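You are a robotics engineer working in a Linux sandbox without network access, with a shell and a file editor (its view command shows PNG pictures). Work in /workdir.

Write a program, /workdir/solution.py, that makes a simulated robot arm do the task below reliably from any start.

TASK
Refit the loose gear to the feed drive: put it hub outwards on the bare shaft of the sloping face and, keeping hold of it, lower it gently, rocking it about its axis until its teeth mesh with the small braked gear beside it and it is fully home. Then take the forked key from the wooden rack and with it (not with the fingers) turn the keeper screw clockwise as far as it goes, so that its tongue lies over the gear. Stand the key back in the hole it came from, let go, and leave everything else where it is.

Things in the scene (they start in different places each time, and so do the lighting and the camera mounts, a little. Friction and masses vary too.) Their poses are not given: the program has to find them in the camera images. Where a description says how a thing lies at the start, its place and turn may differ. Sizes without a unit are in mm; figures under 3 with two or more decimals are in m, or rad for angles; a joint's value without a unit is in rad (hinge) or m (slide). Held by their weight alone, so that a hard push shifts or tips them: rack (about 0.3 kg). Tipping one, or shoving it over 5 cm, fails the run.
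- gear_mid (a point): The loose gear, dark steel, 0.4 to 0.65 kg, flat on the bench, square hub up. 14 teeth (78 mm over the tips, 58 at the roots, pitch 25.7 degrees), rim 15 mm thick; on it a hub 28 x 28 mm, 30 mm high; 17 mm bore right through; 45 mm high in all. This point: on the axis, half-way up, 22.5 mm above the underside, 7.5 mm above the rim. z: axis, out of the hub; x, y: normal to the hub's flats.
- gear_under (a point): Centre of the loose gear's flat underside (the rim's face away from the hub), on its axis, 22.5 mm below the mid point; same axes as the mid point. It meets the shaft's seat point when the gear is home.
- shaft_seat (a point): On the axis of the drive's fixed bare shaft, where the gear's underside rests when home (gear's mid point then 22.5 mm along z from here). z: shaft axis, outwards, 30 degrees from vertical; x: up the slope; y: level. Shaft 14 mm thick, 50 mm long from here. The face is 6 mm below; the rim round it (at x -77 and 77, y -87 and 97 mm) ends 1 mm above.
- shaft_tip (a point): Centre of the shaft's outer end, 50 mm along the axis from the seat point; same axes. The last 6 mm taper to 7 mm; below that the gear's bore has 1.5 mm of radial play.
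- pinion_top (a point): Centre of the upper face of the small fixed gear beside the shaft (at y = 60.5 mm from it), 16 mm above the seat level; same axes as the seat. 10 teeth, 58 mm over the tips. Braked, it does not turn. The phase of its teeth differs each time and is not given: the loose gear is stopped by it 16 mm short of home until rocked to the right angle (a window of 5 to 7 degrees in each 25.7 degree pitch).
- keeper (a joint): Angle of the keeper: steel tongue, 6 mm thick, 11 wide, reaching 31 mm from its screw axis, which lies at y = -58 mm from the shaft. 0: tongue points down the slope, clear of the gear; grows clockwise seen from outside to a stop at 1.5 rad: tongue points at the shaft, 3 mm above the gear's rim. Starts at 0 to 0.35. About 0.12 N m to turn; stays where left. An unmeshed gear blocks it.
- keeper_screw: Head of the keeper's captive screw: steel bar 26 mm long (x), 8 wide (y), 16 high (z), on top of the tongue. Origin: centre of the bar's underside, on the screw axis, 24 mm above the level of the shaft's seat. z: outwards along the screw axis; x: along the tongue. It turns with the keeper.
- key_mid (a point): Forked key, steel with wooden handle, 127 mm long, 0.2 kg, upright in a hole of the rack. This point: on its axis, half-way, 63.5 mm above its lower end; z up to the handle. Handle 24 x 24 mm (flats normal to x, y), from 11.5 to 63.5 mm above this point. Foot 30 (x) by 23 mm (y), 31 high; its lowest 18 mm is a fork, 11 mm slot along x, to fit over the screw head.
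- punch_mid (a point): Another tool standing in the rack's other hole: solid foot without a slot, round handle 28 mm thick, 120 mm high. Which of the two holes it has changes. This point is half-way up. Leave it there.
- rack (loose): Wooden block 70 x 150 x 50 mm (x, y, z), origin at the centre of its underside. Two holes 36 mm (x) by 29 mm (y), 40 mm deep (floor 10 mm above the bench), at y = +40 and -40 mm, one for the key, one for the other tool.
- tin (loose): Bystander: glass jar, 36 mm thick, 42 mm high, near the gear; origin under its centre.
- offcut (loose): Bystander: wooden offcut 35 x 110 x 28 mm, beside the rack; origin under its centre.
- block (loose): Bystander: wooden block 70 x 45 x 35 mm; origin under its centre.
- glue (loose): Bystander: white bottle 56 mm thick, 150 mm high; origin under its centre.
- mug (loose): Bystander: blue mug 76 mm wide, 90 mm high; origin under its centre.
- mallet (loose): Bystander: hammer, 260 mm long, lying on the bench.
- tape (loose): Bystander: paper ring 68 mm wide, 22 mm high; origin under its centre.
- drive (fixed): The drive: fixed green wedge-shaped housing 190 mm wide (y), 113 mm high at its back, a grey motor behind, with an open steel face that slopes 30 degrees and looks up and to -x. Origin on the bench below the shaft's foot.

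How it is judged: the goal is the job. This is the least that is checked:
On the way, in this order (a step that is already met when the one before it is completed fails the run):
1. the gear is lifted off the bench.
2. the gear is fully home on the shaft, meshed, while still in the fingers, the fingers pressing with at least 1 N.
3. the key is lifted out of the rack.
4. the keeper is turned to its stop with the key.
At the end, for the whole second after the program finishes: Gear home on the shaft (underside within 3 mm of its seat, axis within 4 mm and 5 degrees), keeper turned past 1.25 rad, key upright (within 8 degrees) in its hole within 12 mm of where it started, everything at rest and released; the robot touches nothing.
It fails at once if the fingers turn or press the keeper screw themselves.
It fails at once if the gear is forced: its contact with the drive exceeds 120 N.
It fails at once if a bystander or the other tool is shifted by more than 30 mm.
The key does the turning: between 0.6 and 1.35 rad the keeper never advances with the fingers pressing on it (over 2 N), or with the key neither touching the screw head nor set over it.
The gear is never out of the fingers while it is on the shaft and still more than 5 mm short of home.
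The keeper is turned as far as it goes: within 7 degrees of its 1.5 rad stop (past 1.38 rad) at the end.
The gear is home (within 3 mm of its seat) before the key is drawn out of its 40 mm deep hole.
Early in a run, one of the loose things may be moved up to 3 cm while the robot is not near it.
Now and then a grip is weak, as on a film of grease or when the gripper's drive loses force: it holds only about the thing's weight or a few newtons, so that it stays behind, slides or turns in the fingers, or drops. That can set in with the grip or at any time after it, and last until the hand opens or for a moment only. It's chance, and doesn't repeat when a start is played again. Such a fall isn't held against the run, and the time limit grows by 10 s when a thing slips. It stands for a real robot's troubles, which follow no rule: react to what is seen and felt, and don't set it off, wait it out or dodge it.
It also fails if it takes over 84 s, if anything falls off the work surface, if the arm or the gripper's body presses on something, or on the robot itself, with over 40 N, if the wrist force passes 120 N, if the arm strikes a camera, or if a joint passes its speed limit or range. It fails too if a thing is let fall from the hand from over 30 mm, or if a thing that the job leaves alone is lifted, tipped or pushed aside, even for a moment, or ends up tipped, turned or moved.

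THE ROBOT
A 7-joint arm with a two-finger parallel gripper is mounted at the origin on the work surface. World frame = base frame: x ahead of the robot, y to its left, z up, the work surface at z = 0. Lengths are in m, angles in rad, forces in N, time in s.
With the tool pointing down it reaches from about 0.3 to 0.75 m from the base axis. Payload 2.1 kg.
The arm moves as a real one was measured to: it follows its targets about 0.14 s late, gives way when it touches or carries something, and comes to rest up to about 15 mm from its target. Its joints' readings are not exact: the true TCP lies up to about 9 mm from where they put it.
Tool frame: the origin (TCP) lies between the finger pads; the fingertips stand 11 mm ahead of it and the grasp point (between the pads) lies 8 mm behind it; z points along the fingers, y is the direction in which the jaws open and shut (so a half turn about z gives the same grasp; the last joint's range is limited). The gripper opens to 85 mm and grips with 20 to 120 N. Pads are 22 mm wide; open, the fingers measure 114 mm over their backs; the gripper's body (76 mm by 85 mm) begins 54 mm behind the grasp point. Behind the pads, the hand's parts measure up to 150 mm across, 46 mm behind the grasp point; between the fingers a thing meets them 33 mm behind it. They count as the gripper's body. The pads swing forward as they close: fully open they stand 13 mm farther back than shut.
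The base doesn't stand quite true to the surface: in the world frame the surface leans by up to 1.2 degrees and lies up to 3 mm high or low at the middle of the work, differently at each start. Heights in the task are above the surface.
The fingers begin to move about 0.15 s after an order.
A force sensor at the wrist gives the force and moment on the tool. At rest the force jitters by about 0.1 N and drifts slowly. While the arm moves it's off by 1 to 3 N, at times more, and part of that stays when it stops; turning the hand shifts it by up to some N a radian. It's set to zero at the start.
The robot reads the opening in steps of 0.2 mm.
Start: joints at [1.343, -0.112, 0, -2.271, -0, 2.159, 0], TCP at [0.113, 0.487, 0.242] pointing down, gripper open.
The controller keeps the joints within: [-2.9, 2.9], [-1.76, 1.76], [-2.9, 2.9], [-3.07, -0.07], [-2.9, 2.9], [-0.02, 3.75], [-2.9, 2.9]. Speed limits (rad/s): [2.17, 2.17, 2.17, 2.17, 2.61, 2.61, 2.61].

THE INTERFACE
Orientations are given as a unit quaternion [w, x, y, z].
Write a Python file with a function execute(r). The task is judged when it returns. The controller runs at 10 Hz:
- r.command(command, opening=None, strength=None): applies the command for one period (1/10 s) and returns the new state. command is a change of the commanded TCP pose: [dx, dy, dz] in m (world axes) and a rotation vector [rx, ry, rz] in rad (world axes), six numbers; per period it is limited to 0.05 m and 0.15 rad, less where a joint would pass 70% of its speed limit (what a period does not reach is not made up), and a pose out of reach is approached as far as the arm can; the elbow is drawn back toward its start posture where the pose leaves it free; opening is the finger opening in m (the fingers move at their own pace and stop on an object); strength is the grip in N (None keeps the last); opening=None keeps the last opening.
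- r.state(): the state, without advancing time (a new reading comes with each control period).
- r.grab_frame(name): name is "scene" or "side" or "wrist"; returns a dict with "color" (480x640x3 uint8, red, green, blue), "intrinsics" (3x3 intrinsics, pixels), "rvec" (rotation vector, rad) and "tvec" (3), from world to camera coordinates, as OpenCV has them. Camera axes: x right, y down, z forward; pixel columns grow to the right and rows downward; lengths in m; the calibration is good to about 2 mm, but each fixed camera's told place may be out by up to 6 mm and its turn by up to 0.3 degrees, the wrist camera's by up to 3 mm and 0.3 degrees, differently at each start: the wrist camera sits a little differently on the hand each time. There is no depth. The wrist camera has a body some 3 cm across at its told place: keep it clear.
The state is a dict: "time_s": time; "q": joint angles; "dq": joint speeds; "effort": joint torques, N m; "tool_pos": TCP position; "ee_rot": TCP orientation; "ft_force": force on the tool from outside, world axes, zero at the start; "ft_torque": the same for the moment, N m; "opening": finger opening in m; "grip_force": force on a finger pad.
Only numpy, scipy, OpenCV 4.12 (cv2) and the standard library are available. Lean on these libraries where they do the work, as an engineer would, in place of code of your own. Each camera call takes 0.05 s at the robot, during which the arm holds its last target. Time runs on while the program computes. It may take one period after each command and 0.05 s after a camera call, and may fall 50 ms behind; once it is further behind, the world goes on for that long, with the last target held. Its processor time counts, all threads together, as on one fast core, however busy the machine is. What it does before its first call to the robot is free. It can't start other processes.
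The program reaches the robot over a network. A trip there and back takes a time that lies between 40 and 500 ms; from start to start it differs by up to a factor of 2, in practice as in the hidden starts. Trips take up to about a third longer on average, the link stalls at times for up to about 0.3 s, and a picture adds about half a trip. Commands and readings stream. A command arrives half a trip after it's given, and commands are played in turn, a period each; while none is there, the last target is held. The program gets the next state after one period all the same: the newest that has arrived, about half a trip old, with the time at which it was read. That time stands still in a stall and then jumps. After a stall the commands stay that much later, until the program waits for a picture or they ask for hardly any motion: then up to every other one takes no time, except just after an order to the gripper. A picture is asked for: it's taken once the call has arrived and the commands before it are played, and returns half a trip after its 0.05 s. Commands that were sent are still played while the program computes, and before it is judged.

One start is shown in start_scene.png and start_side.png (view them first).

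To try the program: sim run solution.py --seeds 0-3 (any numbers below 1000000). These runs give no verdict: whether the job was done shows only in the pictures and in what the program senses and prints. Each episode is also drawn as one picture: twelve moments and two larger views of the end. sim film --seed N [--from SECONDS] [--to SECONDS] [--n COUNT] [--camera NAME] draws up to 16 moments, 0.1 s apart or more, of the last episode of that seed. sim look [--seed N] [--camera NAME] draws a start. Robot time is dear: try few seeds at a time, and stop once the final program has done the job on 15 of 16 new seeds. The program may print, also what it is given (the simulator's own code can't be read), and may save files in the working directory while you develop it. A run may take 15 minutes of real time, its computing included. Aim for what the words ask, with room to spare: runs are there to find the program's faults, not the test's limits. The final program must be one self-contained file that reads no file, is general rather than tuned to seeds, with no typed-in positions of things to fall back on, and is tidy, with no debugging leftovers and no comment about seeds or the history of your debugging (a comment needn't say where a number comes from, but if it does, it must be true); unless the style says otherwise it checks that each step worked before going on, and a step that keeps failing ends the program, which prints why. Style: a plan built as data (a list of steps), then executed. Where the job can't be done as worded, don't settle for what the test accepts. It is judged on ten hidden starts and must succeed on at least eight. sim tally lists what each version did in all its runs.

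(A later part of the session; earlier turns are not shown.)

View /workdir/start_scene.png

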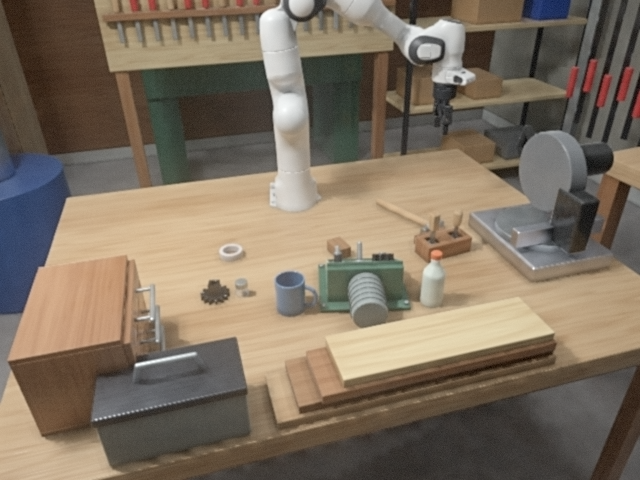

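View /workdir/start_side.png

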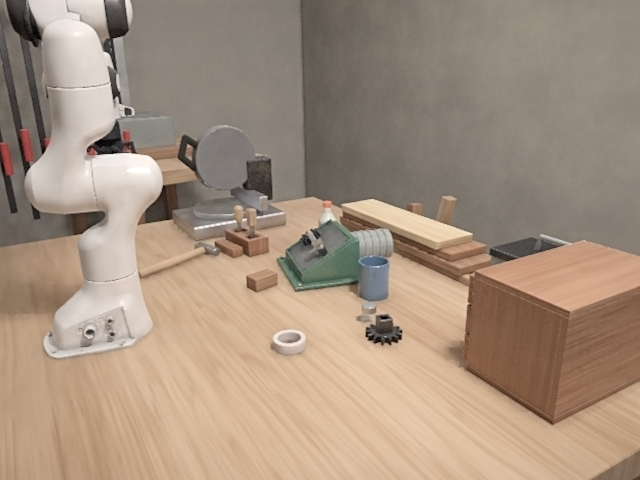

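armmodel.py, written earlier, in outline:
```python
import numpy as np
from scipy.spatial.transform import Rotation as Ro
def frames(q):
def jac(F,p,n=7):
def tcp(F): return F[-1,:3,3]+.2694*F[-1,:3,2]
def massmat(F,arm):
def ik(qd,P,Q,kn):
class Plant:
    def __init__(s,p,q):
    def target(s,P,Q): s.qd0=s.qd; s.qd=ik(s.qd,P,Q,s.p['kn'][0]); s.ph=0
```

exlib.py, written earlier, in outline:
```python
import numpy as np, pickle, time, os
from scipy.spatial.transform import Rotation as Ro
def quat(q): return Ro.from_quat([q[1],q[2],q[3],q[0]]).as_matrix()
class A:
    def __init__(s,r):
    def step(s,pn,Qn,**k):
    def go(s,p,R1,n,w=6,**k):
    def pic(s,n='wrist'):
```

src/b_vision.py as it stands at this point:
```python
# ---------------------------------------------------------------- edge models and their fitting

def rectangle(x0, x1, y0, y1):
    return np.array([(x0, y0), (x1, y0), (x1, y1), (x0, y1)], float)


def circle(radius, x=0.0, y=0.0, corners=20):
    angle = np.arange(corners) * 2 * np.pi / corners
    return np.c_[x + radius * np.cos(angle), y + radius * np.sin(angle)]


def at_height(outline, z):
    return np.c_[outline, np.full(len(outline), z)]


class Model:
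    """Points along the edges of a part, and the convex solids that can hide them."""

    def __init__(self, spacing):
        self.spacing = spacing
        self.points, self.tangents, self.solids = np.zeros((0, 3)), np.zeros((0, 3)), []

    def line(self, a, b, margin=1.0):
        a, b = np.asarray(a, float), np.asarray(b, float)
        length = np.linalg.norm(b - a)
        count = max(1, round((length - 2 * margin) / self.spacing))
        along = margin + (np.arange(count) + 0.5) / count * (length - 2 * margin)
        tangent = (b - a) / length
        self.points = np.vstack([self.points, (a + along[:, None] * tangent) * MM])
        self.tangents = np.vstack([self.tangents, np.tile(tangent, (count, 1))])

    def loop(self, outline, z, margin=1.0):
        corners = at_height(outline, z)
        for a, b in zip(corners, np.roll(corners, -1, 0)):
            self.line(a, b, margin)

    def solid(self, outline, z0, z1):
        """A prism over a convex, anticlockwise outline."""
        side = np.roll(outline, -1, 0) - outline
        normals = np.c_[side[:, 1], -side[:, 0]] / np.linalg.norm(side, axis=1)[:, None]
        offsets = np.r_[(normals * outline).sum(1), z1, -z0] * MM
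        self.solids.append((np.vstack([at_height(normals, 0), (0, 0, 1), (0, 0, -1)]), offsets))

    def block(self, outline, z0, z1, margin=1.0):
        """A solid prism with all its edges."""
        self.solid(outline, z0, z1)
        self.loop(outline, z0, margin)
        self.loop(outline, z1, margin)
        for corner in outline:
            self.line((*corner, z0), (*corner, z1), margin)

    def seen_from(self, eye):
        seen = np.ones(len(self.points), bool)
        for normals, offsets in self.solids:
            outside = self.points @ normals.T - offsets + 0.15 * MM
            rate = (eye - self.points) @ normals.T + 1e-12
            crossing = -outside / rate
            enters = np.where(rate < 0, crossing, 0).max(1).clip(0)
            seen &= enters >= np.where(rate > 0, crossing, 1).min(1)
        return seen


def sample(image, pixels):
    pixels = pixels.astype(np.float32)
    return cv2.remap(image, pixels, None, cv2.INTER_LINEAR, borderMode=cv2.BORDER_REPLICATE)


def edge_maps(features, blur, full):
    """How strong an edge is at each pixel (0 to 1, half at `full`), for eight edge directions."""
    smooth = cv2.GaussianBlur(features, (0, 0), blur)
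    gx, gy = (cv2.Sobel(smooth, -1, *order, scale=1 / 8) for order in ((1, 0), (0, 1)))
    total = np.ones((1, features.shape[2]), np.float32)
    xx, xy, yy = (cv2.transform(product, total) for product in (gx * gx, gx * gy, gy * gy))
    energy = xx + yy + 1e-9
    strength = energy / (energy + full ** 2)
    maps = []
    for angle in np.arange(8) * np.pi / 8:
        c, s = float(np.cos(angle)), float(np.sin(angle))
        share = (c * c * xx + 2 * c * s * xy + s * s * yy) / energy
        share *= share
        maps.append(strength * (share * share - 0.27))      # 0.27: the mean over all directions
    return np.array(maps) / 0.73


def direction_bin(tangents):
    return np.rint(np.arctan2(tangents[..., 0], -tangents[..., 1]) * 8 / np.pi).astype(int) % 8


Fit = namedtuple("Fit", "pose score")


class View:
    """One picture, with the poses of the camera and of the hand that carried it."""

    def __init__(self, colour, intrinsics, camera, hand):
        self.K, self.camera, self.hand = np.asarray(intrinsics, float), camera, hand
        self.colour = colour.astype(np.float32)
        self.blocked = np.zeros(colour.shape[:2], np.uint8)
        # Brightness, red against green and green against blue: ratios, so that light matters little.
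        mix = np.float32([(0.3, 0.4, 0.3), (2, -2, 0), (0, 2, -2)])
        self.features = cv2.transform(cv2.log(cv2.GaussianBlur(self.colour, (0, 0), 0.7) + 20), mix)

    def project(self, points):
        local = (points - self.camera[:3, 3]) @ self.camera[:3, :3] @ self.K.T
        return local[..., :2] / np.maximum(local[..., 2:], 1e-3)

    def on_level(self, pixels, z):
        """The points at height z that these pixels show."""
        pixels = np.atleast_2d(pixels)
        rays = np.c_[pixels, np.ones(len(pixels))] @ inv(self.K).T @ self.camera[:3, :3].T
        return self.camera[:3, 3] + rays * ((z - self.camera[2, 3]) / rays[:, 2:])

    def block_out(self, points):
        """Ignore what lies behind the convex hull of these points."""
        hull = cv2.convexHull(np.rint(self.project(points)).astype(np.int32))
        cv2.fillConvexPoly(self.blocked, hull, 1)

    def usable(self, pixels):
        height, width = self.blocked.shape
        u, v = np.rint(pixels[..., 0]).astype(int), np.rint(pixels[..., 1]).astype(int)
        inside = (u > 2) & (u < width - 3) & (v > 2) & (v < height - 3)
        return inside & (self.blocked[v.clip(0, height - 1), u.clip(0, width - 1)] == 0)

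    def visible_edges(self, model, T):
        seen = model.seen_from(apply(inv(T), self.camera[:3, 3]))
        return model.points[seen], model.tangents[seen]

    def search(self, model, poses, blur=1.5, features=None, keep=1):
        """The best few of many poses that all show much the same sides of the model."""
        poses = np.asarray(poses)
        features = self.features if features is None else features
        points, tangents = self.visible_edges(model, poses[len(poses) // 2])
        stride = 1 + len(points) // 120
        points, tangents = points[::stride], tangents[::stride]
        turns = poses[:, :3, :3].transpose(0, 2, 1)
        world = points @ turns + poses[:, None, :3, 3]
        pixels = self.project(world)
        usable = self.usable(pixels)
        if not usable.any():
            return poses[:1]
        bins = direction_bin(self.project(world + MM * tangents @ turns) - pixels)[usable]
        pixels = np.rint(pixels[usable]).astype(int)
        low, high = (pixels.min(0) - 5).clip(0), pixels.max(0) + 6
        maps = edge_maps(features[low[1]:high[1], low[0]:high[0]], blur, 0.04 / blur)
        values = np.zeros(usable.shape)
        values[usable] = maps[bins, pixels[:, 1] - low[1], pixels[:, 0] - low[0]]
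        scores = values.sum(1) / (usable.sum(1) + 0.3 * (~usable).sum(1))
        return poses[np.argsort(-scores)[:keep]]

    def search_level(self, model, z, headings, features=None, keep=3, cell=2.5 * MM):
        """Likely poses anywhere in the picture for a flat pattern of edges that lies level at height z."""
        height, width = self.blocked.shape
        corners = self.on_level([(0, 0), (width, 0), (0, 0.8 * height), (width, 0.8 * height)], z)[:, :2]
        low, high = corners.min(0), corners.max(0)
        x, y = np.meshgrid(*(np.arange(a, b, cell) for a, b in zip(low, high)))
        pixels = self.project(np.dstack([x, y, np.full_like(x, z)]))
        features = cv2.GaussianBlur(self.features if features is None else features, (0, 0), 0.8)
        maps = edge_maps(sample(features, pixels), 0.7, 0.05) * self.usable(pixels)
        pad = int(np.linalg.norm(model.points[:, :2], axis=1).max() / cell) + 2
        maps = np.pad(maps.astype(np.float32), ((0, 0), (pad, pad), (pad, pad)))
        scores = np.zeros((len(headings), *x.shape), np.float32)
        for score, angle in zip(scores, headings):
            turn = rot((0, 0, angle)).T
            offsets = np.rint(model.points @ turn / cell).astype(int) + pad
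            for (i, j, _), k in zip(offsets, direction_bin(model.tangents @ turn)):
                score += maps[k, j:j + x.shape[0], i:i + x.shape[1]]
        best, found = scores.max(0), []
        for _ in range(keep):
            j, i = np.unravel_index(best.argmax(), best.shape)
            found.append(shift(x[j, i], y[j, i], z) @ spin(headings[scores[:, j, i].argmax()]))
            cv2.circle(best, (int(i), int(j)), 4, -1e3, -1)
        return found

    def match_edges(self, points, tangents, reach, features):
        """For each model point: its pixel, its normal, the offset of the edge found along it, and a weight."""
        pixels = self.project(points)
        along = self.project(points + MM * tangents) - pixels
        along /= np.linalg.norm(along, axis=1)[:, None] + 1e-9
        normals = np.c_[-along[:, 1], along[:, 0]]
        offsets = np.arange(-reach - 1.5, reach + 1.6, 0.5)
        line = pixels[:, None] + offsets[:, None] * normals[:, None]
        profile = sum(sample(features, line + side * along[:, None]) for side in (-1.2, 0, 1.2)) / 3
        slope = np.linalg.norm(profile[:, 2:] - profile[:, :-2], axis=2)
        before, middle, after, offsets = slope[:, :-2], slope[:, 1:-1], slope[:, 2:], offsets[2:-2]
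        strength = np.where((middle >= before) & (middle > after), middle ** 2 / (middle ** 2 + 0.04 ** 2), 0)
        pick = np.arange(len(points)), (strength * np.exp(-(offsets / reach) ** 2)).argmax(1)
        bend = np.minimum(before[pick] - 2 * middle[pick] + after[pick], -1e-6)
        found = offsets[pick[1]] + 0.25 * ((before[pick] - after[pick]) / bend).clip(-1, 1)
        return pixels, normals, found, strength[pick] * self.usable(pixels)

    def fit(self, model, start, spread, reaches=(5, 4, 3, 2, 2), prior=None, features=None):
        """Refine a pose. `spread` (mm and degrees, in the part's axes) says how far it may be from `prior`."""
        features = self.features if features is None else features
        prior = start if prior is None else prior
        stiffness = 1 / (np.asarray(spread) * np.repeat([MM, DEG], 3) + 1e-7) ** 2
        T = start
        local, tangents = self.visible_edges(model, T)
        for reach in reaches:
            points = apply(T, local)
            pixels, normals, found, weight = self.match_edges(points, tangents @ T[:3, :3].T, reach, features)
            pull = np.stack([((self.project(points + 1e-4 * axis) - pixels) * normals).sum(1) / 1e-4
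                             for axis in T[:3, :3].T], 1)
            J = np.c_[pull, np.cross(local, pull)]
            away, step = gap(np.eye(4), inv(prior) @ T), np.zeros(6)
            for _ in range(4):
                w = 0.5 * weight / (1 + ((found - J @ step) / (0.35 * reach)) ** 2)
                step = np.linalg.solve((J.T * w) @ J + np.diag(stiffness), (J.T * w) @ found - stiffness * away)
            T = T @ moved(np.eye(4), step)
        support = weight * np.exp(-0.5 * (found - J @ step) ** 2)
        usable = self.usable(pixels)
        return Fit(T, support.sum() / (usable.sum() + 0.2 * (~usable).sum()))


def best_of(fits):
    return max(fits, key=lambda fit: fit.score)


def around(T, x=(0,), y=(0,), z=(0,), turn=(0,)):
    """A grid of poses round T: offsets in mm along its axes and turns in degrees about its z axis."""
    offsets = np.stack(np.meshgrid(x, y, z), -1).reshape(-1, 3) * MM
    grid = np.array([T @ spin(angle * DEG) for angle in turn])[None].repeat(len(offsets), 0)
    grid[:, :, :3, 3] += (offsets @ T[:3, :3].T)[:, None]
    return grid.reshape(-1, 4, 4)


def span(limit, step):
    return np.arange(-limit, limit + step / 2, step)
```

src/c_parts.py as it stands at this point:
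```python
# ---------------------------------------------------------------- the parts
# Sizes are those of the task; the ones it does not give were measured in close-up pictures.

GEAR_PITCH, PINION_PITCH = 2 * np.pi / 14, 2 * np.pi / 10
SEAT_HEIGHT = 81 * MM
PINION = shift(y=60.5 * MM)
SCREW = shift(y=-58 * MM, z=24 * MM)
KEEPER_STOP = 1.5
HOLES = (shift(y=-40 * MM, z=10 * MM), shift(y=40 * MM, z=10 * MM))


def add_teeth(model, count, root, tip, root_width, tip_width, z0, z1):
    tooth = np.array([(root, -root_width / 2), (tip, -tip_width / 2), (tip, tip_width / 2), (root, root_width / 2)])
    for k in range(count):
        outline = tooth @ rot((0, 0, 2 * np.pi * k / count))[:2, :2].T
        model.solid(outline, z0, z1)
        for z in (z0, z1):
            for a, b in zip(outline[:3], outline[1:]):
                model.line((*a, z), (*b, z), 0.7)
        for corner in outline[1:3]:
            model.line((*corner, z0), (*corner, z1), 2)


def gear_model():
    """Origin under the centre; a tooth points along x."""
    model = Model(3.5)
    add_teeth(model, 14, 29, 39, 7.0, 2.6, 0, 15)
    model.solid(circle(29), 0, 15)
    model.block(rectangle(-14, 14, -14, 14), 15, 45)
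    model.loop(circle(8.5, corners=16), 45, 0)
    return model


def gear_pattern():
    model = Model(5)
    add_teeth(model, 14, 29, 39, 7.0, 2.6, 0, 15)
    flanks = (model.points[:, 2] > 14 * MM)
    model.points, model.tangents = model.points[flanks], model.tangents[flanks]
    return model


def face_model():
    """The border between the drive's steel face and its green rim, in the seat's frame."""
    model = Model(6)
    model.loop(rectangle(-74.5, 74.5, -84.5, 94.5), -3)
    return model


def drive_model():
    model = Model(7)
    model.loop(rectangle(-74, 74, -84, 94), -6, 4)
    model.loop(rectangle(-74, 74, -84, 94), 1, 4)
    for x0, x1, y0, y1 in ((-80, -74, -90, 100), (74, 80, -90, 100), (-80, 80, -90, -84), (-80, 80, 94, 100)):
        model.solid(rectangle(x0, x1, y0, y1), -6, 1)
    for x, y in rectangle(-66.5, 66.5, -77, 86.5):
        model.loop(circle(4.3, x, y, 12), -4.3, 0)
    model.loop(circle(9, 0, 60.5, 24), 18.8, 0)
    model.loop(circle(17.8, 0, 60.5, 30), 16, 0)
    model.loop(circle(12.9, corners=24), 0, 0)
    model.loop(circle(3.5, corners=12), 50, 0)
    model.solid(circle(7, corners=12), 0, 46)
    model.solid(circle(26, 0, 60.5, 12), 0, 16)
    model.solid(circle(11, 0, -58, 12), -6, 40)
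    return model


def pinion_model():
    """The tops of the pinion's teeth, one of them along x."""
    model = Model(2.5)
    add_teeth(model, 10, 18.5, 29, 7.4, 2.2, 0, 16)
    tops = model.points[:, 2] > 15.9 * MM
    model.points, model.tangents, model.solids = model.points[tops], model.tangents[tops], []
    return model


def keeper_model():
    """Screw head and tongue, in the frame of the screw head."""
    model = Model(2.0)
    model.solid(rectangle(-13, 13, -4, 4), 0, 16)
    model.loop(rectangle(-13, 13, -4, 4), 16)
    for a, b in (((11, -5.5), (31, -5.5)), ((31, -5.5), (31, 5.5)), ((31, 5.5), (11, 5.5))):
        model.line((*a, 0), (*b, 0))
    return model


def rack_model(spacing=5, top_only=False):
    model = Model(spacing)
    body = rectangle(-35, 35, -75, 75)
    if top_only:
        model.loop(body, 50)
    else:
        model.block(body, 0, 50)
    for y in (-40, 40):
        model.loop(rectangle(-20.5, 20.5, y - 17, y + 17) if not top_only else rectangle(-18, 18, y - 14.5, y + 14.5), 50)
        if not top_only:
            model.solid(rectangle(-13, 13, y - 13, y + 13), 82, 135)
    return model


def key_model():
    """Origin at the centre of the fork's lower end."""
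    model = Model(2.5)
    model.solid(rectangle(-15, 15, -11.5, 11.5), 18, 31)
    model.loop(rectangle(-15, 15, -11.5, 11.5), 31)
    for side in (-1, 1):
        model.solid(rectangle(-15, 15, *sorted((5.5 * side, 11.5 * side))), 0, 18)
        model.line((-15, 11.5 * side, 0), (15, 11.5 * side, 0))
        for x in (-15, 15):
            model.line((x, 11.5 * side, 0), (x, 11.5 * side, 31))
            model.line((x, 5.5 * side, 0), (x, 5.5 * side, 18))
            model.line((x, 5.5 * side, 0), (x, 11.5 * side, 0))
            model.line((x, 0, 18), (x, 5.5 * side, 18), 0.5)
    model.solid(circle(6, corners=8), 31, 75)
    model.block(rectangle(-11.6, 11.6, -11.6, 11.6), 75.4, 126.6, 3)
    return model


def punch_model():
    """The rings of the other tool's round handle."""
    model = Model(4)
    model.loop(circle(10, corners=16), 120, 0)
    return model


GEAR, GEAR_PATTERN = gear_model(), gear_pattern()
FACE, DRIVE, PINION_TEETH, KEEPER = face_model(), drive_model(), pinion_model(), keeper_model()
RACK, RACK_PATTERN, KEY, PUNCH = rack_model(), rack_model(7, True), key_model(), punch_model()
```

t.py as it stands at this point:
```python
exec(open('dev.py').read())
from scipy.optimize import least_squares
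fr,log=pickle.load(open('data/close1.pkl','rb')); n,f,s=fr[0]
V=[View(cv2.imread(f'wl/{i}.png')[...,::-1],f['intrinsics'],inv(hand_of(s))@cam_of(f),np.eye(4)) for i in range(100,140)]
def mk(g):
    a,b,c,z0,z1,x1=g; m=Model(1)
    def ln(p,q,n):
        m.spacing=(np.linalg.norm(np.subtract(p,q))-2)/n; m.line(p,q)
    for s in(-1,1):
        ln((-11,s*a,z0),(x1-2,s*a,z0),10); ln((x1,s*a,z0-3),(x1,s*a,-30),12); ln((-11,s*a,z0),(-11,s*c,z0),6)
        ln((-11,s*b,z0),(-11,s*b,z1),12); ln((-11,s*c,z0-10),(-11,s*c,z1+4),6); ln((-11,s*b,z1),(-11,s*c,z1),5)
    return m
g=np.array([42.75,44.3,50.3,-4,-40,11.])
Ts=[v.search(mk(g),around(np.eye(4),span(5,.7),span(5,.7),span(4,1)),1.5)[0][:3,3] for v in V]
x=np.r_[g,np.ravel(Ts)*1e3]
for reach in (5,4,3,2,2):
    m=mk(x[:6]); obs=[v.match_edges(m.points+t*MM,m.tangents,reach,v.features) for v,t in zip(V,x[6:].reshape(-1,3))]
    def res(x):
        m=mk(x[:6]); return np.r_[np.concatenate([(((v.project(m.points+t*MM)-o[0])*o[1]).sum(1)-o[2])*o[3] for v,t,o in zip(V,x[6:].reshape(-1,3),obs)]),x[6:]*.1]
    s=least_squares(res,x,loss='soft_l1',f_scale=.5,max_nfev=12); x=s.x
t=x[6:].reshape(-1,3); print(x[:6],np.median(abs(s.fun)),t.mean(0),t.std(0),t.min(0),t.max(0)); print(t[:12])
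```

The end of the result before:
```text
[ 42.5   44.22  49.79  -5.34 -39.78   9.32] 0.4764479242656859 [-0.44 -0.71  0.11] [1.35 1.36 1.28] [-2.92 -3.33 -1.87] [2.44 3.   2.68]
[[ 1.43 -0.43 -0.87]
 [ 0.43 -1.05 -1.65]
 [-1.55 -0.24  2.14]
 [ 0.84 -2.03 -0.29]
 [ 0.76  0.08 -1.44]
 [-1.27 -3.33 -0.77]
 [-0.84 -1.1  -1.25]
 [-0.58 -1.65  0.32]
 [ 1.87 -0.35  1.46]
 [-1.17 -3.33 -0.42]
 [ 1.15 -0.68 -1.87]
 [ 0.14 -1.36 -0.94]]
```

```bash
cd /workdir; python3 - <<'E'
s=open('src/b_vision.py').read()
a=s.index("    def search(self"); b=s.index("    def match_edges")
s=s[:a]+'''    def scores(self, model, poses, blur):
        """How well the picture shows the model's edges at each of many poses with much the same aspect."""
        if blur not in self.maps:
            self.maps[blur] = edge_maps(self.features, blur, 0.035 / blur)
        points, tangents = self.visible_edges(model, poses[len(poses) // 2])
        stride = 1 + len(points) // 130 if len(poses) > 1 else 1
        turns = poses[:, :3, :3].transpose(0, 2, 1)
        world = points[::stride] @ turns + poses[:, None, :3, 3]
        pixels = self.project(world)
        usable = self.usable(pixels)
        bins = direction_bin(self.project(world + MM * tangents[::stride] @ turns) - pixels)[usable]
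        u, v = np.rint(pixels[usable]).astype(int).T
        values = np.zeros(usable.shape)
        values[usable] = self.maps[blur][bins, v, u]
        return values.sum(1) / (usable.sum(1) + 0.25 * (~usable).sum(1) + 1e-9)

    def search(self, model, poses, blur=1.6, keep=1):
        """The best few of these poses."""
        return poses[np.argsort(-self.scores(model, poses, blur))[:keep]]

    def search_level(self, model, z, headings, near=None, radius=None, keep=3, cell=2.5 * MM):
        """Likely poses for a pattern of edges that lies level at height z: near a point, or anywhere."""
        if near is None:
            height, width = self.blocked.shape
            corners = self.on_level([(0, 0), (width, 0), (0, 0.8 * height), (width, 0.8 * height)], z)
            low, high = corners.min(0)[:2], corners.max(0)[:2]
        else:
            low, high = near[:2] - radius, near[:2] + radius
        x, y = np.meshgrid(*(np.arange(a, b, cell) for a, b in zip(low, high)))
        pixels = self.project(np.dstack([x, y, np.full_like(x, z)]))
        pixels_per_cell = cell * self.K[0, 0] / (self.camera[2, 3] - z)
        features = cv2.GaussianBlur(self.features, (0, 0), 0.35 * pixels_per_cell)
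        maps = edge_maps(sample(features, pixels), 0.6, 0.06) * self.usable(pixels)
        pad = int(np.linalg.norm(model.points[:, :2], axis=1).max() / cell) + 2
        maps = np.pad(maps, ((0, 0), (pad, pad), (pad, pad)))
        scores = np.zeros((len(headings), *x.shape), np.float32)
        for score, angle in zip(scores, headings):
            turn = rot((0, 0, angle)).T
            offsets = np.rint(model.points @ turn / cell).astype(int) + pad
            for (i, j, _), k in zip(offsets, direction_bin(model.tangents @ turn)):
                score += maps[k, j:j + x.shape[0], i:i + x.shape[1]]
        best, found = scores.max(0), []
        for _ in range(keep):
            j, i = np.unravel_index(best.argmax(), best.shape)
            found.append(shift(x[j, i], y[j, i], z) @ spin(headings[scores[:, j, i].argmax()]))
            cv2.circle(best, (int(i), int(j)), 3, -1e3, -1)
        return found

'''+s[b:]
s=s.replace("reach, features):","reach):").replace("sample(features, line","sample(self.features, line").replace(", prior=None, features=None):",", prior=None):").replace("        features = self.features if features is None else features\n","").replace("reach, features)","reach)")
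a=s.index("        support = weight"); b=s.index("\n\ndef best_of")
s=s[:a]+"        return Fit(T, self.scores(model, T[None], 0.8)[0])\n"+s[b:]
s=s.replace("        local, tangents = self.visible_edges(model, T)\n","        local, tangents = self.visible_edges(model, T)\n        if len(local) == 0:\n            return Fit(T, 0.0)\n")
s=s.replace("        self.blocked = np.zeros(colour.shape[:2], np.uint8)\n","        self.blocked, self.maps = np.zeros(colour.shape[:2], np.uint8), {}\n")
open('src/b_vision.py','w').write(s)
s=open('src/c_parts.py').read()
s=s.replace("SEAT_HEIGHT = 81","SEAT_HEIGHT = 80")
a=s.index("def face_model"); b=s.index("def drive_model"); s=s[:a]+s[b:]
a=s.index("def punch_model")
s=s[:a]+'''def handle_model():
    """The key's square handle alone, in the key's frame."""
    model = Model(2.5)
    model.block(rectangle(-11.6, 11.6, -11.6, 11.6), 75.4, 126, 3)
    return model


def ring_model(radius, z):
    model = Model(radius)
    model.loop(circle(radius, corners=24), z, 0)
    return model


def pads_model():
    """The finger pads of the wide open hand, in the tool frame."""
    model = Model(2)
    for side in (-1, 1):
        face, inner, outer = 42.5 * side, 44.2 * side, 49.8 * side
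        model.line((-11, face, -5.3), (7.3, face, -5.3))
        model.line((9.3, face, -8.3), (9.3, face, -30))
        model.line((-11, face, -5.3), (-11, outer, -5.3))
        model.line((-11, inner, -5.3), (-11, inner, -39.8))
        model.line((-11, outer, -15), (-11, outer, -36))
        model.line((-11, inner, -39.8), (-11, outer, -39.8))
    return model


GEAR, GEAR_PATTERN = gear_model(), gear_pattern()
DRIVE, PINION_TEETH, KEEPER = drive_model(), pinion_model(), keeper_model()
RACK, RACK_PATTERN, KEY, HANDLE = rack_model(), rack_model(7, True), key_model(), handle_model()
PUNCH_TOP, JAR_LID, PADS = ring_model(10, 120), ring_model(18, 0), pads_model()


# ---------------------------------------------------------------- finding the parts

def prism(outline, z0, z1):
    return np.vstack([at_height(outline, z0), at_height(outline, z1)]) * MM


def block_out_hand(view, opening):
    half = opening / 2 / MM
    tip = 9 - 13 * (half / 42.5) ** 2.3
    for side in (-1, 1):
        finger = prism(rectangle(-12, 12, side * half, side * (half + 15)), tip - 45, tip)
        links = np.vstack([at_height(rectangle(-19, 19, side * (half + 4), side * (half + 26)), tip - 42),
                           at_height(rectangle(-19, 19, side * 14, side * 70), -65)]) * MM
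        view.block_out(apply(view.hand, finger))
        view.block_out(apply(view.hand, links))


def largest_blob(mask):
    """The pixels (column, row) of the largest patch of a mask."""
    mask = cv2.morphologyEx(mask.astype(np.uint8), cv2.MORPH_OPEN, np.ones((3, 3)))
    count, labels, stats, _ = cv2.connectedComponentsWithStats(cv2.dilate(mask, np.ones((5, 5))))
    if count < 2:
        return np.zeros((0, 2))
    return np.argwhere((labels == 1 + stats[1:, cv2.CC_STAT_AREA].argmax()) & (mask > 0))[:, ::-1]


def camera_offset(view):
    """Where the open hand's pads appear, as against where they are."""
    start = view.search(PADS, around(view.hand, span(4.8, 0.8), span(4.8, 0.8), span(4, 1.3)))[0]
    fit = view.fit(PADS, start, (3, 3, 3, 0, 0, 0), (4, 3, 2, 2), prior=view.hand)
    return Fit(inv(view.hand) @ fit.pose, fit.score)


def spot_drive(view):
    """The seat's pose, from a picture of the whole bench."""
    green = largest_blob((view.features[..., 1] < -0.15) & (view.features[..., 2] > 0.05) & (view.blocked == 0))
    if len(green) < 300:
        return Fit(np.eye(4), 0.0)
    outline = view.on_level(green, 0.05)
    middle = (outline.min(0) + outline.max(0)) / 2
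    grid = around(shift(*middle[:2], SEAT_HEIGHT), span(40, 5), span(35, 5), turn=span(45, 4.5)) @ SLOPE
    return best_of(view.fit(DRIVE, start, (10, 10, 8, 1, 1, 5)) for start in view.search(DRIVE, grid, keep=4))


def sight_drive(view, seat):
    starts = view.search(DRIVE, around(seat, span(9, 1.5), span(9, 1.5), span(9, 4.5)), keep=2)
    return best_of(view.fit(DRIVE, start, (8, 8, 8, 0.7, 0.7, 1.5), (6, 4, 3, 2, 2), seat) for start in starts)


def meshing_turn(view, seat):
    """The turn about the shaft (modulo a pitch) at which the gear's teeth pass the pinion's."""
    start = view.search(PINION_TEETH, around(seat @ PINION, turn=span(18, 1.5)), 0.8)[0]
    pinion = view.fit(PINION_TEETH, start, (0.5, 0.5, 0.3, 0, 0, 5), (2, 2, 2)).pose
    return -wrap(heading(inv(seat) @ pinion) + np.pi / 2, PINION_PITCH) * 10 / 14


def sight_keeper(view, seat, low, high):
    """The pose of the screw head, looked for between two angles of the keeper."""
    turns = 180 - np.arange(low / DEG, high / DEG, 1.5)
    start = view.search(KEEPER, around(seat @ SCREW, span(1, 0.5), span(1, 0.5), turn=turns), 0.8)[0]
    return view.fit(KEEPER, start, (0.5, 0.5, 0.3, 0, 0, 3), (2, 2, 2))


def keeper_angle(seat, screw):
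    return wrap(np.pi - heading(inv(seat) @ screw))


def fit_gear(view, start, spread):
    """Fit the gear by its teeth, then settle which of them lie over the hub's flats."""
    rough = view.fit(GEAR, start, spread, (6, 4, 3)).pose
    turned = [rough @ spin(k * GEAR_PITCH) for k in range(7)]
    turned.sort(key=lambda T: -view.scores(GEAR, T[None], 0.8)[0])
    return best_of(view.fit(GEAR, T, spread, (3, 2, 2)) for T in turned[:3])


def spot_gear(view, near=None):
    """The gear, flat on the bench."""
    level, radius, cell = (0.0, None, 2 * MM) if near is None else (near[2], 0.1, 1.5 * MM)
    starts = view.search_level(GEAR_PATTERN, level + 15 * MM, np.arange(5) * GEAR_PITCH / 5, near, radius, 3, cell)
    starts = [start @ shift(z=-15 * MM) for start in starts]
    rough = best_of(view.fit(GEAR, start, (5, 5, 6, 1, 1, 5), (4, 3, 2)) for start in starts)
    return fit_gear(view, rough.pose, (5, 5, 5, 0.7, 0.7, 5))


def gear_on_shaft(view, seat):
    grid = around(seat, z=np.arange(0, 22, 4), turn=span(12, 3))
    start = view.search(GEAR, grid)[0]
    return fit_gear(view, start, (1.5, 1.5, 10, 1, 1, 5))


def spot_rack(view, near=None):
    if near is None:
        starts = view.search_level(RACK_PATTERN, 0.05, np.arange(36) * 5 * DEG, keep=4, cell=3 * MM)
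    else:
        starts = view.search_level(RACK_PATTERN, near[2, 3] + 0.05, heading(near) + span(18, 3) * DEG,
                                   near[:3, 3], 0.13, cell=2 * MM)
    return best_of(view.fit(RACK, start @ shift(z=-0.05), (8, 8, 6, 0.8, 0.8, 5), (6, 5, 4, 3, 2, 2))
                   for start in starts)


def sight_key(view, rack):
    """The key in the rack, its hole, and by how much that reading beats the one with the tools swapped."""
    handles, punches = [], []
    for hole in HOLES:
        grid = around(rack @ hole, span(3, 1), span(3, 1), turn=span(6, 3))
        handles.append(view.fit(HANDLE, view.search(HANDLE, grid)[0], (2, 2, 1, 0.5, 0.5, 2), (3, 2, 2), rack @ hole))
        punches.append(view.scores(PUNCH_TOP, around(rack @ hole, span(3, 0.5), span(3, 0.5)), 0.8).max())
    evidence = handles[0].score - handles[1].score + 0.5 * (punches[1] - punches[0])
    which = int(evidence < 0)
    return handles[which], HOLES[which], abs(evidence)


def sight_held(view, model, expected, slide, swing):
    """The pose in the tool frame of a held part, which may have slid (mm) or swung (degrees) between the pads."""
    pads = shift(z=-8 * MM)
    spread = (3, 1, 4, 0.7, 3, 1)
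    held = view.hand @ expected
    starts = [held, view.search(model, around(held, span(3, 1), span(1, 1), span(4, 2)))[0]]
    fit = best_of(view.fit(model, start, spread, (4, 3, 2, 2), held) for start in starts)
    swung = [pads @ pose(rotation=rot((0, angle * DEG, 0))) @ inv(pads) for angle in span(swing, 3)]
    grid = np.vstack([around(view.hand @ T @ expected, span(4.5, 1.5), z=np.arange(-slide, 10, 3)) for T in swung])
    slipped = best_of(view.fit(model, start, spread) for start in view.search(model, grid, keep=3))
    if slipped.score > 1.1 * fit.score:
        fit = slipped
    return Fit(inv(view.hand) @ fit.pose, fit.score)


Obstacle = namedtuple("Obstacle", "centre radius height")


def spot_obstacles(view):
    """The tall bystanders: the mug by its blue, the bottle by its orange cap."""
    red, green = view.features[..., 1], view.features[..., 2]
    seen = view.blocked == 0
    found = []
    mug = largest_blob((red < -0.15) & (green < -0.2) & seen)
    if len(mug) > 150:
        found.append(Obstacle(view.on_level(mug, 0.055).mean(0)[:2], 0.055, 0.09))
    cap = largest_blob((red > 0.95) & (view.colour[..., 0] > 130) & seen)
    if len(cap) > 40:
        centre = view.on_level(cap, 0.145).mean(0)[:2]
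        found += [Obstacle(centre, 0.03, 0.12), Obstacle(centre, 0.016, 0.15)]
    return found


def spot_jar(view, gear):
    lids = view.search_level(JAR_LID, gear[2, 3] + 0.042, [0.0], gear[:3, 3], 0.11, keep=4, cell=1.5 * MM)
    return [Obstacle(lid[:2, 3], 0.018, 0.042) for lid in lids if np.linalg.norm(gap(gear, lid)[:2]) > 0.052][:1]


'''
open('src/c_parts.py','w').write(s)
E
cat > t.py <<'E'
exec(open('dev.py').read())
fr,log=pickle.load(open('data/close1.pkl','rb')); n,f,s=fr[0]; MOUNT=inv(hand_of(s))@cam_of(f)
sv=pickle.load(open('data/sv_319822.pkl','rb'))[0][2]
ims=[]
for i in range(12):
    im=cv2.resize(cv2.imread(f'sv/{i}.png')[:,:600,::-1],(640,480),interpolation=cv2.INTER_CUBIC); c=cam_of(sv[1])
    t=time.time(); v=View(im,f['intrinsics'],c,c@inv(MOUNT)); o=camera_offset(v); block_out_hand(v,.085); t1=time.time()
    d=spot_drive(v); t2=time.time(); g=spot_gear(v); t3=time.time(); r=spot_rack(v); t4=time.time(); ob=spot_obstacles(v)
    print(i,show(o.pose)[:3],'%.2f'%o.score,'D',show(d.pose@inv(SLOPE))[[0,1,2,5]],'%.2f'%d.score,'G',show(g.pose)[:3],'%.2f'%g.score,'R',show(r.pose)[[0,1,2,5]],'%.2f'%r.score,np.diff([t,t1,t2,t3,t4]),len(ob))
    it=[(DRIVE,d.pose),(GEAR,g.pose),(RACK,r.pose)]+[(ring_model(x.radius*1e3,x.height*1e3),shift(*x.centre)) for x in ob]
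    im=draw(v,it,1); im[v.blocked>0,0]=120; ims.append(im)
tile(ims,3)
E
python3 t.py
```

View /workdir/m.png

```text
0 [ 0.87 -1.76  0.9 ] 0.71 D [609.17 -18.54  74.57 -21.63] 0.53 G [433.68 209.23  -3.95] 0.14 R [463.41 192.7    0.09 154.3 ] 0.57 [0.41 0.54 0.18 0.2 ] 1
1 [0.45 1.23 1.68] 0.73 D [574.17 -88.68  68.05  19.  ] 0.47 G [ 652.68 -193.17    0.95] 0.07 R [495.96 188.64  -4.23  -0.63] 0.46 [0.13 0.26 0.2  0.2 ] 1
2 [ 1.75 -1.16  2.07] 0.78 D [584.52  95.32  80.05 -18.36] 0.50 G [396.44 233.06  -2.83] 0.08 R [430.7  217.06  -3.   166.26] 0.60 [0.12 0.26 0.18 0.22] 1
3 [-0.91 -1.04  0.63] 0.77 D [ 543.52 -137.67   66.88    3.04] 0.49 G [662.05 -80.11   0.89] 0.07 R [549.49 182.62  -5.31 170.97] 0.48 [0.12 0.16 0.18 0.14] 1
4 [-1.34 -0.86  4.45] 0.79 D [629.09   0.45  69.94 -18.32] 0.49 G [ 468.29 -355.67    0.95] 0.07 R [591.61 -64.02   1.22  71.88] 0.29 [0.12 0.25 0.15 0.19] 1
5 [-2.32 -1.29  4.76] 0.72 D [615.17  18.49  71.8  -10.29] 0.50 G [465.99 214.4  -14.61] 0.30 R [ 485.5  -204.62  -11.29  176.07] 0.48 [0.11 0.25 0.18 0.2 ] 1
6 [-0.79 -1.74 -0.56] 0.71 D [601.43 -13.98  77.02  -5.98] 0.60 G [598.44 103.78   1.94] 0.09 R [ 455.16 -318.     -4.45    5.35] 0.60 [0.13 0.2  0.15 0.16] 1
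7 [-0.78 -0.05  1.18] 0.74 D [559.86 -35.4   78.92  13.64] 0.37 G [486.51 250.53  -2.37] 0.09 R [505.04 202.95   0.01 167.4 ] 0.50 [0.14 0.29 0.18 0.16] 1
8 [-0.03  0.41  0.51] 0.79 D [489.38  58.19  71.49  11.75] 0.55 G [491.03 185.57   1.31] 0.07 R [ 362.39 -346.97   -8.75  151.8 ] 0.59 [0.11 0.21 0.18 0.18] 1
9 [ 0.04 -1.7   2.8 ] 0.64 D [620.77 -15.61  75.47  11.03] 0.41 G [450.3  358.69 -11.05] 0.30 R [ 454.3  -250.54   -7.42  170.42] 0.35 [0.13 0.27 0.17 0.16] 0
10 [2.22 1.4  4.8 ] 0.67 D [632.49 -26.76  72.83 -15.43] 0.52 G [ 590.87 -123.71   -0.9 ] 0.16 R [487.75 198.31  -3.28 174.99] 0.50 [0.13 0.29 0.21 0.19] 1
11 [ 1.66 -1.49  2.29] 0.78 D [462.48 115.45  68.86  -8.84] 0.49 G [515.16  -6.2    4.67] 0.09 R [494.73 372.24  -5.52  23.39] 0.56 [0.11 0.2  0.19 0.25] 1
```

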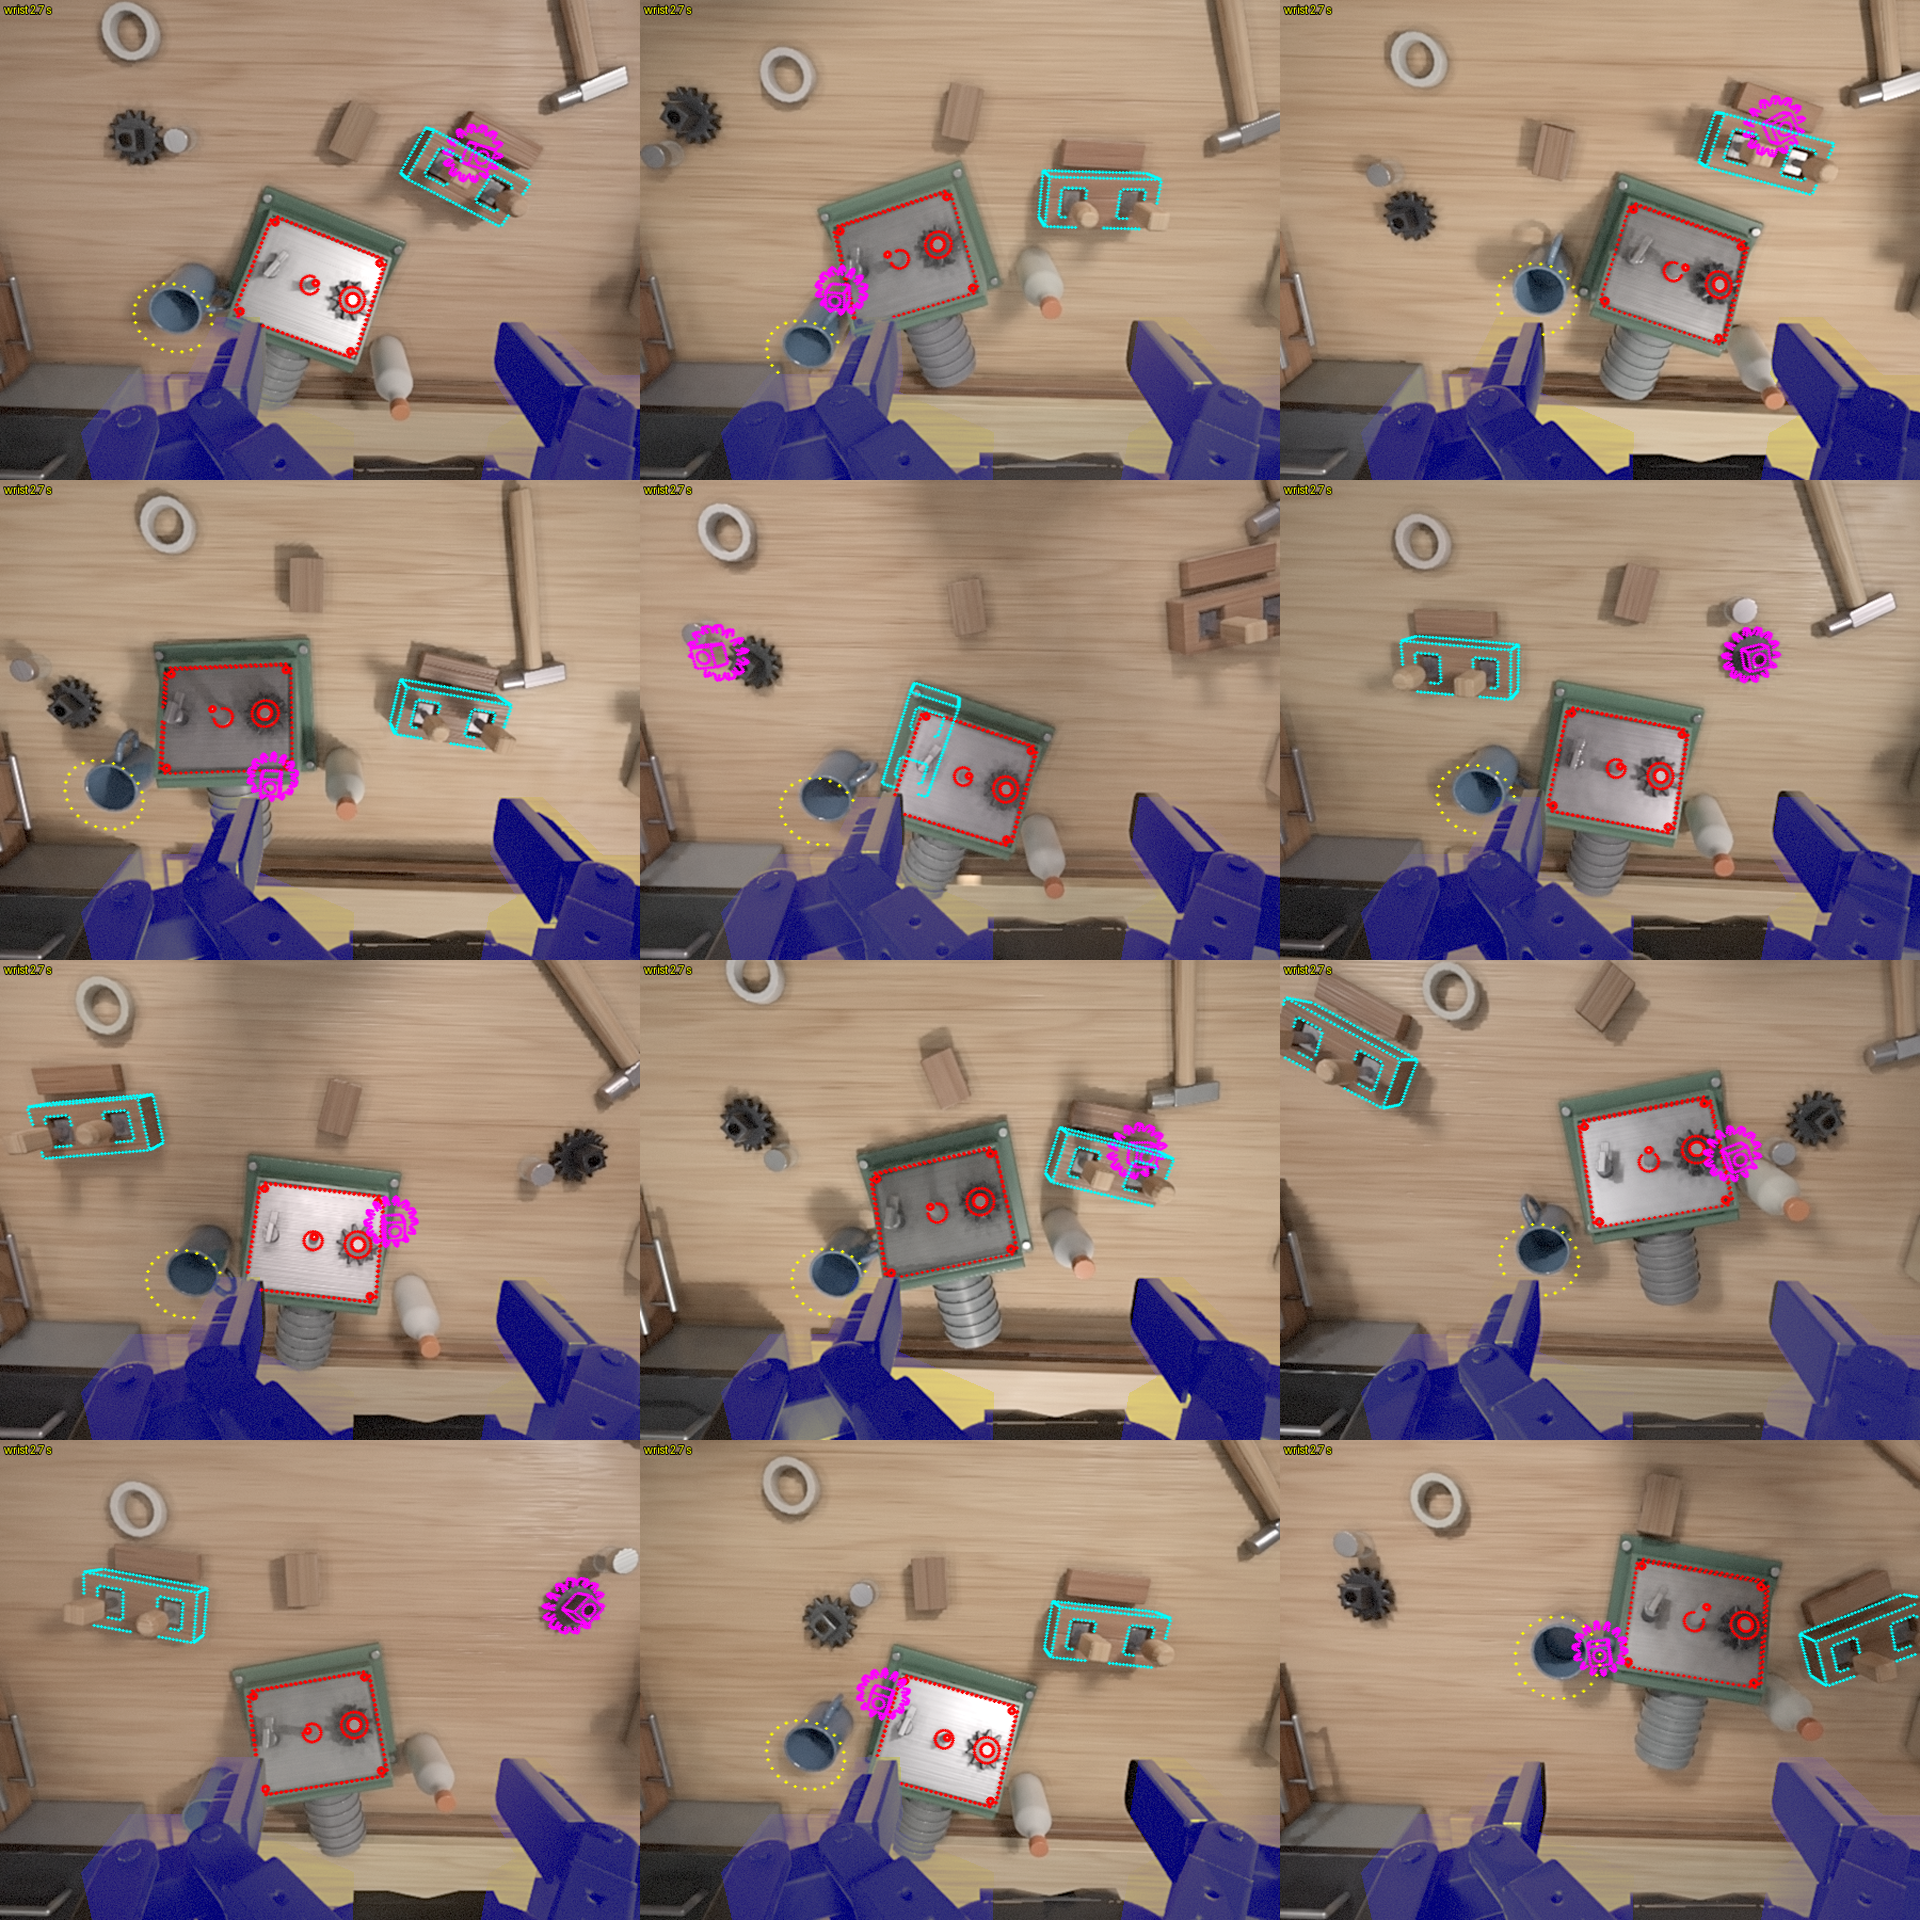

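```bash
cd /workdir; cat > t.py <<'E'
from armmodel import *
from exlib import Rz,Ry,DOWN
np.set_printoptions(linewidth=200,suppress=True,precision=2)
def go(q,p,R,n,w=0):
    F=frames(q);p0=tcp(F);R0=F[-1,:3,:3];rv=Ro.from_matrix(R@R0.T).as_rotvec();m=0;mx=np.abs(q)
    for i in range(1,n+w+1):
        u=min(1,i/n);u=u*u*(3-2*u); qn=ik(q,p0+(p-p0)*u,Ro.from_rotvec(rv*u).as_matrix()@R0,.079); m=max(m,np.abs(qn-q).max());q=qn;mx=np.maximum(mx,np.abs(q))
    return q,m,mx
for S,yaw in (([.489,.058,.075],.205),([.462,.115,.075],-.154),([.46,.1,.075],.15),([.45,0,.075],0),([.47,-.1,.075],-.1),([.5,0,.075],0),([.54,0,.075],0)):
  for gy in (-.3,.3):
      qg=go(go(Q0,np.array([.45,0,.5]),DOWN,20)[0],np.array([.45,gy,.27]),Rz(gy*.2)@DOWN,20,40)[0]
      D=Rz(yaw)@Ry(-np.pi/6); out=[]
      q,m,mx=go(qg,S+D@[0,0,.11],D@DOWN,22,10); out.append(f"gear {q[1:]} {m:.2f}"); q,m,mx=go(q,S+D@[0,0,.03],D@DOWN,22,10); out.append(f"{q[1:]} {m:.2f}")
      q,m,mx=go(qg,S+D@[0,-.058,.15],D@DOWN,22,10); out.append(f"key {q[1:]} {m:.2f}");q,m,mx=go(q,S+D@[0,-.058,.12],D@Rz(-1.7)@DOWN,22,10); out.append(f"{q[1:]} {m:.2f}")
      print(S,yaw,' | '.join(out))
E
python3 t.py; cat > t2.py <<'E'
exec(open('dev.py').read())
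for i in range(12):
    im=cv2.imread(f'sv/{i}.png')[:,:600,::-1]; v=View(im,np.eye(3),np.eye(4),np.eye(4)); r=cv2.blur(v.features,(7,7)); m=r[...,1]*(v.colour[...,0]>90); j=np.unravel_index(m.argmax(),m.shape); print(j,r[j],im[j],np.median(r[:280].reshape(-1,3),0),np.percentile(r[:280,:,1],99.8))
E
python3 t2.py
```

```text
[0.489, 0.058, 0.075] 0.205 gear [-0.33  0.03 -2.95  0.61  3.14 -0.58] 0.07 | [-0.19 -1.79 -2.82  0.6   3.44 -0.66] 0.19 | key [-0.5   0.01 -2.96  0.54  2.94 -0.7 ] 0.06 | [-0.35  0.17 -2.88  0.94  3.01  0.69] 0.09
[0.489, 0.058, 0.075] 0.205 gear [-0.35 -0.29 -2.98 -0.22  3.16  0.01] 0.07 | [ 0.06 -0.4  -2.83 -0.51  3.44  0.29] 0.10 | key [-0.53 -0.39 -2.98 -0.11  2.98 -0.25] 0.07 | [-0.36 -0.06 -2.92  0.69  3.06  0.87] 0.08
[0.462, 0.115, 0.075] -0.154 gear [-0.47  0.67 -2.98 -0.08  3.04  0.69] 0.09 | [-0.34  1.51 -2.84 -0.55  3.32  1.08] 0.08 | key [-0.73  0.42 -3.09  0.12  2.88  0.39] 0.08 | [-0.57  0.58 -3.07  0.3   3.02  1.97] 0.10
[0.462, 0.115, 0.075] -0.154 gear [-0.38  0.13 -2.91 -0.89  2.94  1.26] 0.07 | [-0.01  0.1  -2.66 -1.66  2.99  1.93] 0.06 | key [-0.69  0.01 -3.07 -0.56  2.84  0.83] 0.07 | [-0.55  0.34 -3.07 -0.2   3.03  2.3 ] 0.09
[0.46, 0.1, 0.075] 0.15 gear [-0.42  0.27 -3.04  0.38  3.15 -0.16] 0.08 | [ 0.01  0.08 -2.92  0.27  3.46 -0.11] 0.03 | key [-0.65  0.14 -3.08  0.4   2.94 -0.36] 0.07 | [-0.47  0.29 -3.01  0.81  3.05  1.04] 0.09
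[0.46, 0.1, 0.075] 0.15 gear [-0.42 -0.04 -3.03 -0.47  3.14  0.44] 0.07 | [ 0.01  0.56 -2.92  0.29  3.46 -0.13] 0.11 | key [-0.66 -0.24 -3.08 -0.28  2.95  0.09] 0.07 | [-0.47  0.07 -3.05  0.41  3.1   1.32] 0.08
[0.45, 0, 0.075] 0 gear [-0.5   0.14 -3.11  0.39  3.13 -0.26] 0.07 | [-0.04 -0.19 -2.99  0.03  3.48 -0.03] 0.05 | key [-0.73  0.04 -3.12  0.37  2.9  -0.45] 0.07 | [-0.54  0.22 -3.05  0.85  3.01  0.91] 0.09
[0.45, 0, 0.075] 0 gear [-0.5  -0.18 -3.1  -0.47  3.12  0.31] 0.07 | [-0.04  0.23 -2.99 -0.04  3.48  0.03] 0.06 | key [-0.75 -0.34 -3.12 -0.32  2.9  -0.02] 0.08 | [-0.55 -0.02 -3.1   0.43  3.06  1.2 ] 0.08
[0.47, -0.1, 0.075] -0.1 gear [-0.38 -0.05 -3.    0.49  3.14 -0.53] 0.07 | [-0.16 -1.67 -2.88  0.37  3.44 -0.49] 0.16 | key [-0.55 -0.08 -2.99  0.44  2.94 -0.67] 0.06 | [-0.39  0.13 -2.91  0.93  2.99  0.67] 0.09
[0.47, -0.1, 0.075] -0.1 gear [-0.39 -0.38 -3.01 -0.37  3.15  0.08] 0.07 | [ 0.04 -0.38 -2.86 -0.54  3.45  0.27] 0.06 | key [-0.59 -0.49 -3.   -0.26  2.95 -0.2 ] 0.08 | [-0.4  -0.13 -2.95  0.62  3.05  0.89] 0.08
[0.5, 0, 0.075] 0 gear [-0.31  0.14 -2.95  0.37  3.17 -0.27] 0.07 | [ 0.06 -0.19 -2.84 -0.06  3.42  0.05] 0.08 | key [-0.5   0.04 -2.98  0.41  2.99 -0.47] 0.06 | [-0.34  0.21 -2.9   0.84  3.06  0.9 ] 0.09
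[0.5, 0, 0.075] 0 gear [-0.31 -0.17 -2.95 -0.45  3.16  0.32] 0.07 | [ 0.06  0.23 -2.84  0.08  3.42 -0.07] 0.09 | key [-0.52 -0.34 -2.98 -0.27  3.   -0.01] 0.07 | [-0.35 -0.02 -2.94  0.51  3.11  1.15] 0.08
[0.54, 0, 0.075] 0 gear [-0.19  0.16 -2.83  0.3   3.17 -0.23] 0.07 | [ 0.14 -0.2  -2.71 -0.2   3.38  0.17] 0.20 | key [-0.35  0.05 -2.86  0.41  3.01 -0.47] 0.06 | [-0.22  0.2  -2.79  0.75  3.08  0.97] 0.09
[0.54, 0, 0.075] 0 gear [-0.19 -0.2  -2.83 -0.36  3.17  0.27] 0.07 | [ 0.14  0.25 -2.71  0.25  3.38 -0.21] 0.25 | key [-0.37 -0.35 -2.87 -0.17  3.03 -0.05] 0.06 | [-0.22 -0.   -2.81  0.55  3.11  1.12] 0.08
(np.int64(379), np.int64(371)) [4.57 0.84 0.62] [113  63  38] [4.97 0.37 0.35] 0.6491973
(np.int64(289), np.int64(386)) [4.98 0.8  0.5 ] [186 118  87] [5.04 0.34 0.4 ] 0.5705473
(np.int64(368), np.int64(459)) [4.59 0.86 0.64] [103  53  28] [5.05 0.36 0.42] 0.61483854
(np.int64(311), np.int64(324)) [4.99 0.8  0.5 ] [190 121  90] [5.05 0.32 0.37] 0.504622
(np.int64(377), np.int64(386)) [4.62 0.89 0.52] [126  71  50] [4.99 0.36 0.37] 0.5829648
(np.int64(356), np.int64(411)) [4.53 0.96 0.58] [108  53  31] [5.   0.3  0.38] 0.52910966
(np.int64(358), np.int64(399)) [4.86 0.82 0.59] [166 101  68] [4.98 0.37 0.37] 0.6404972
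(np.int64(281), np.int64(413)) [4.74 0.75 0.52] [127  74  48] [5.05 0.33 0.39] 0.5493906
(np.int64(235), np.int64(485)) [4.8  0.81 0.59] [155  96  66] [4.95 0.34 0.36] 0.6509961
(np.int64(340), np.int64(419)) [4.89 0.84 0.56] [176 109  78] [4.98 0.38 0.38] 0.51594347
(np.int64(377), np.int64(370)) [4.76 0.89 0.57] [159  93  65] [5.04 0.35 0.42] 0.5987448
(np.int64(272), np.int64(499)) [4.64 0.92 0.51] [136  79  58] [4.9  0.37 0.38] 0.77685434
```

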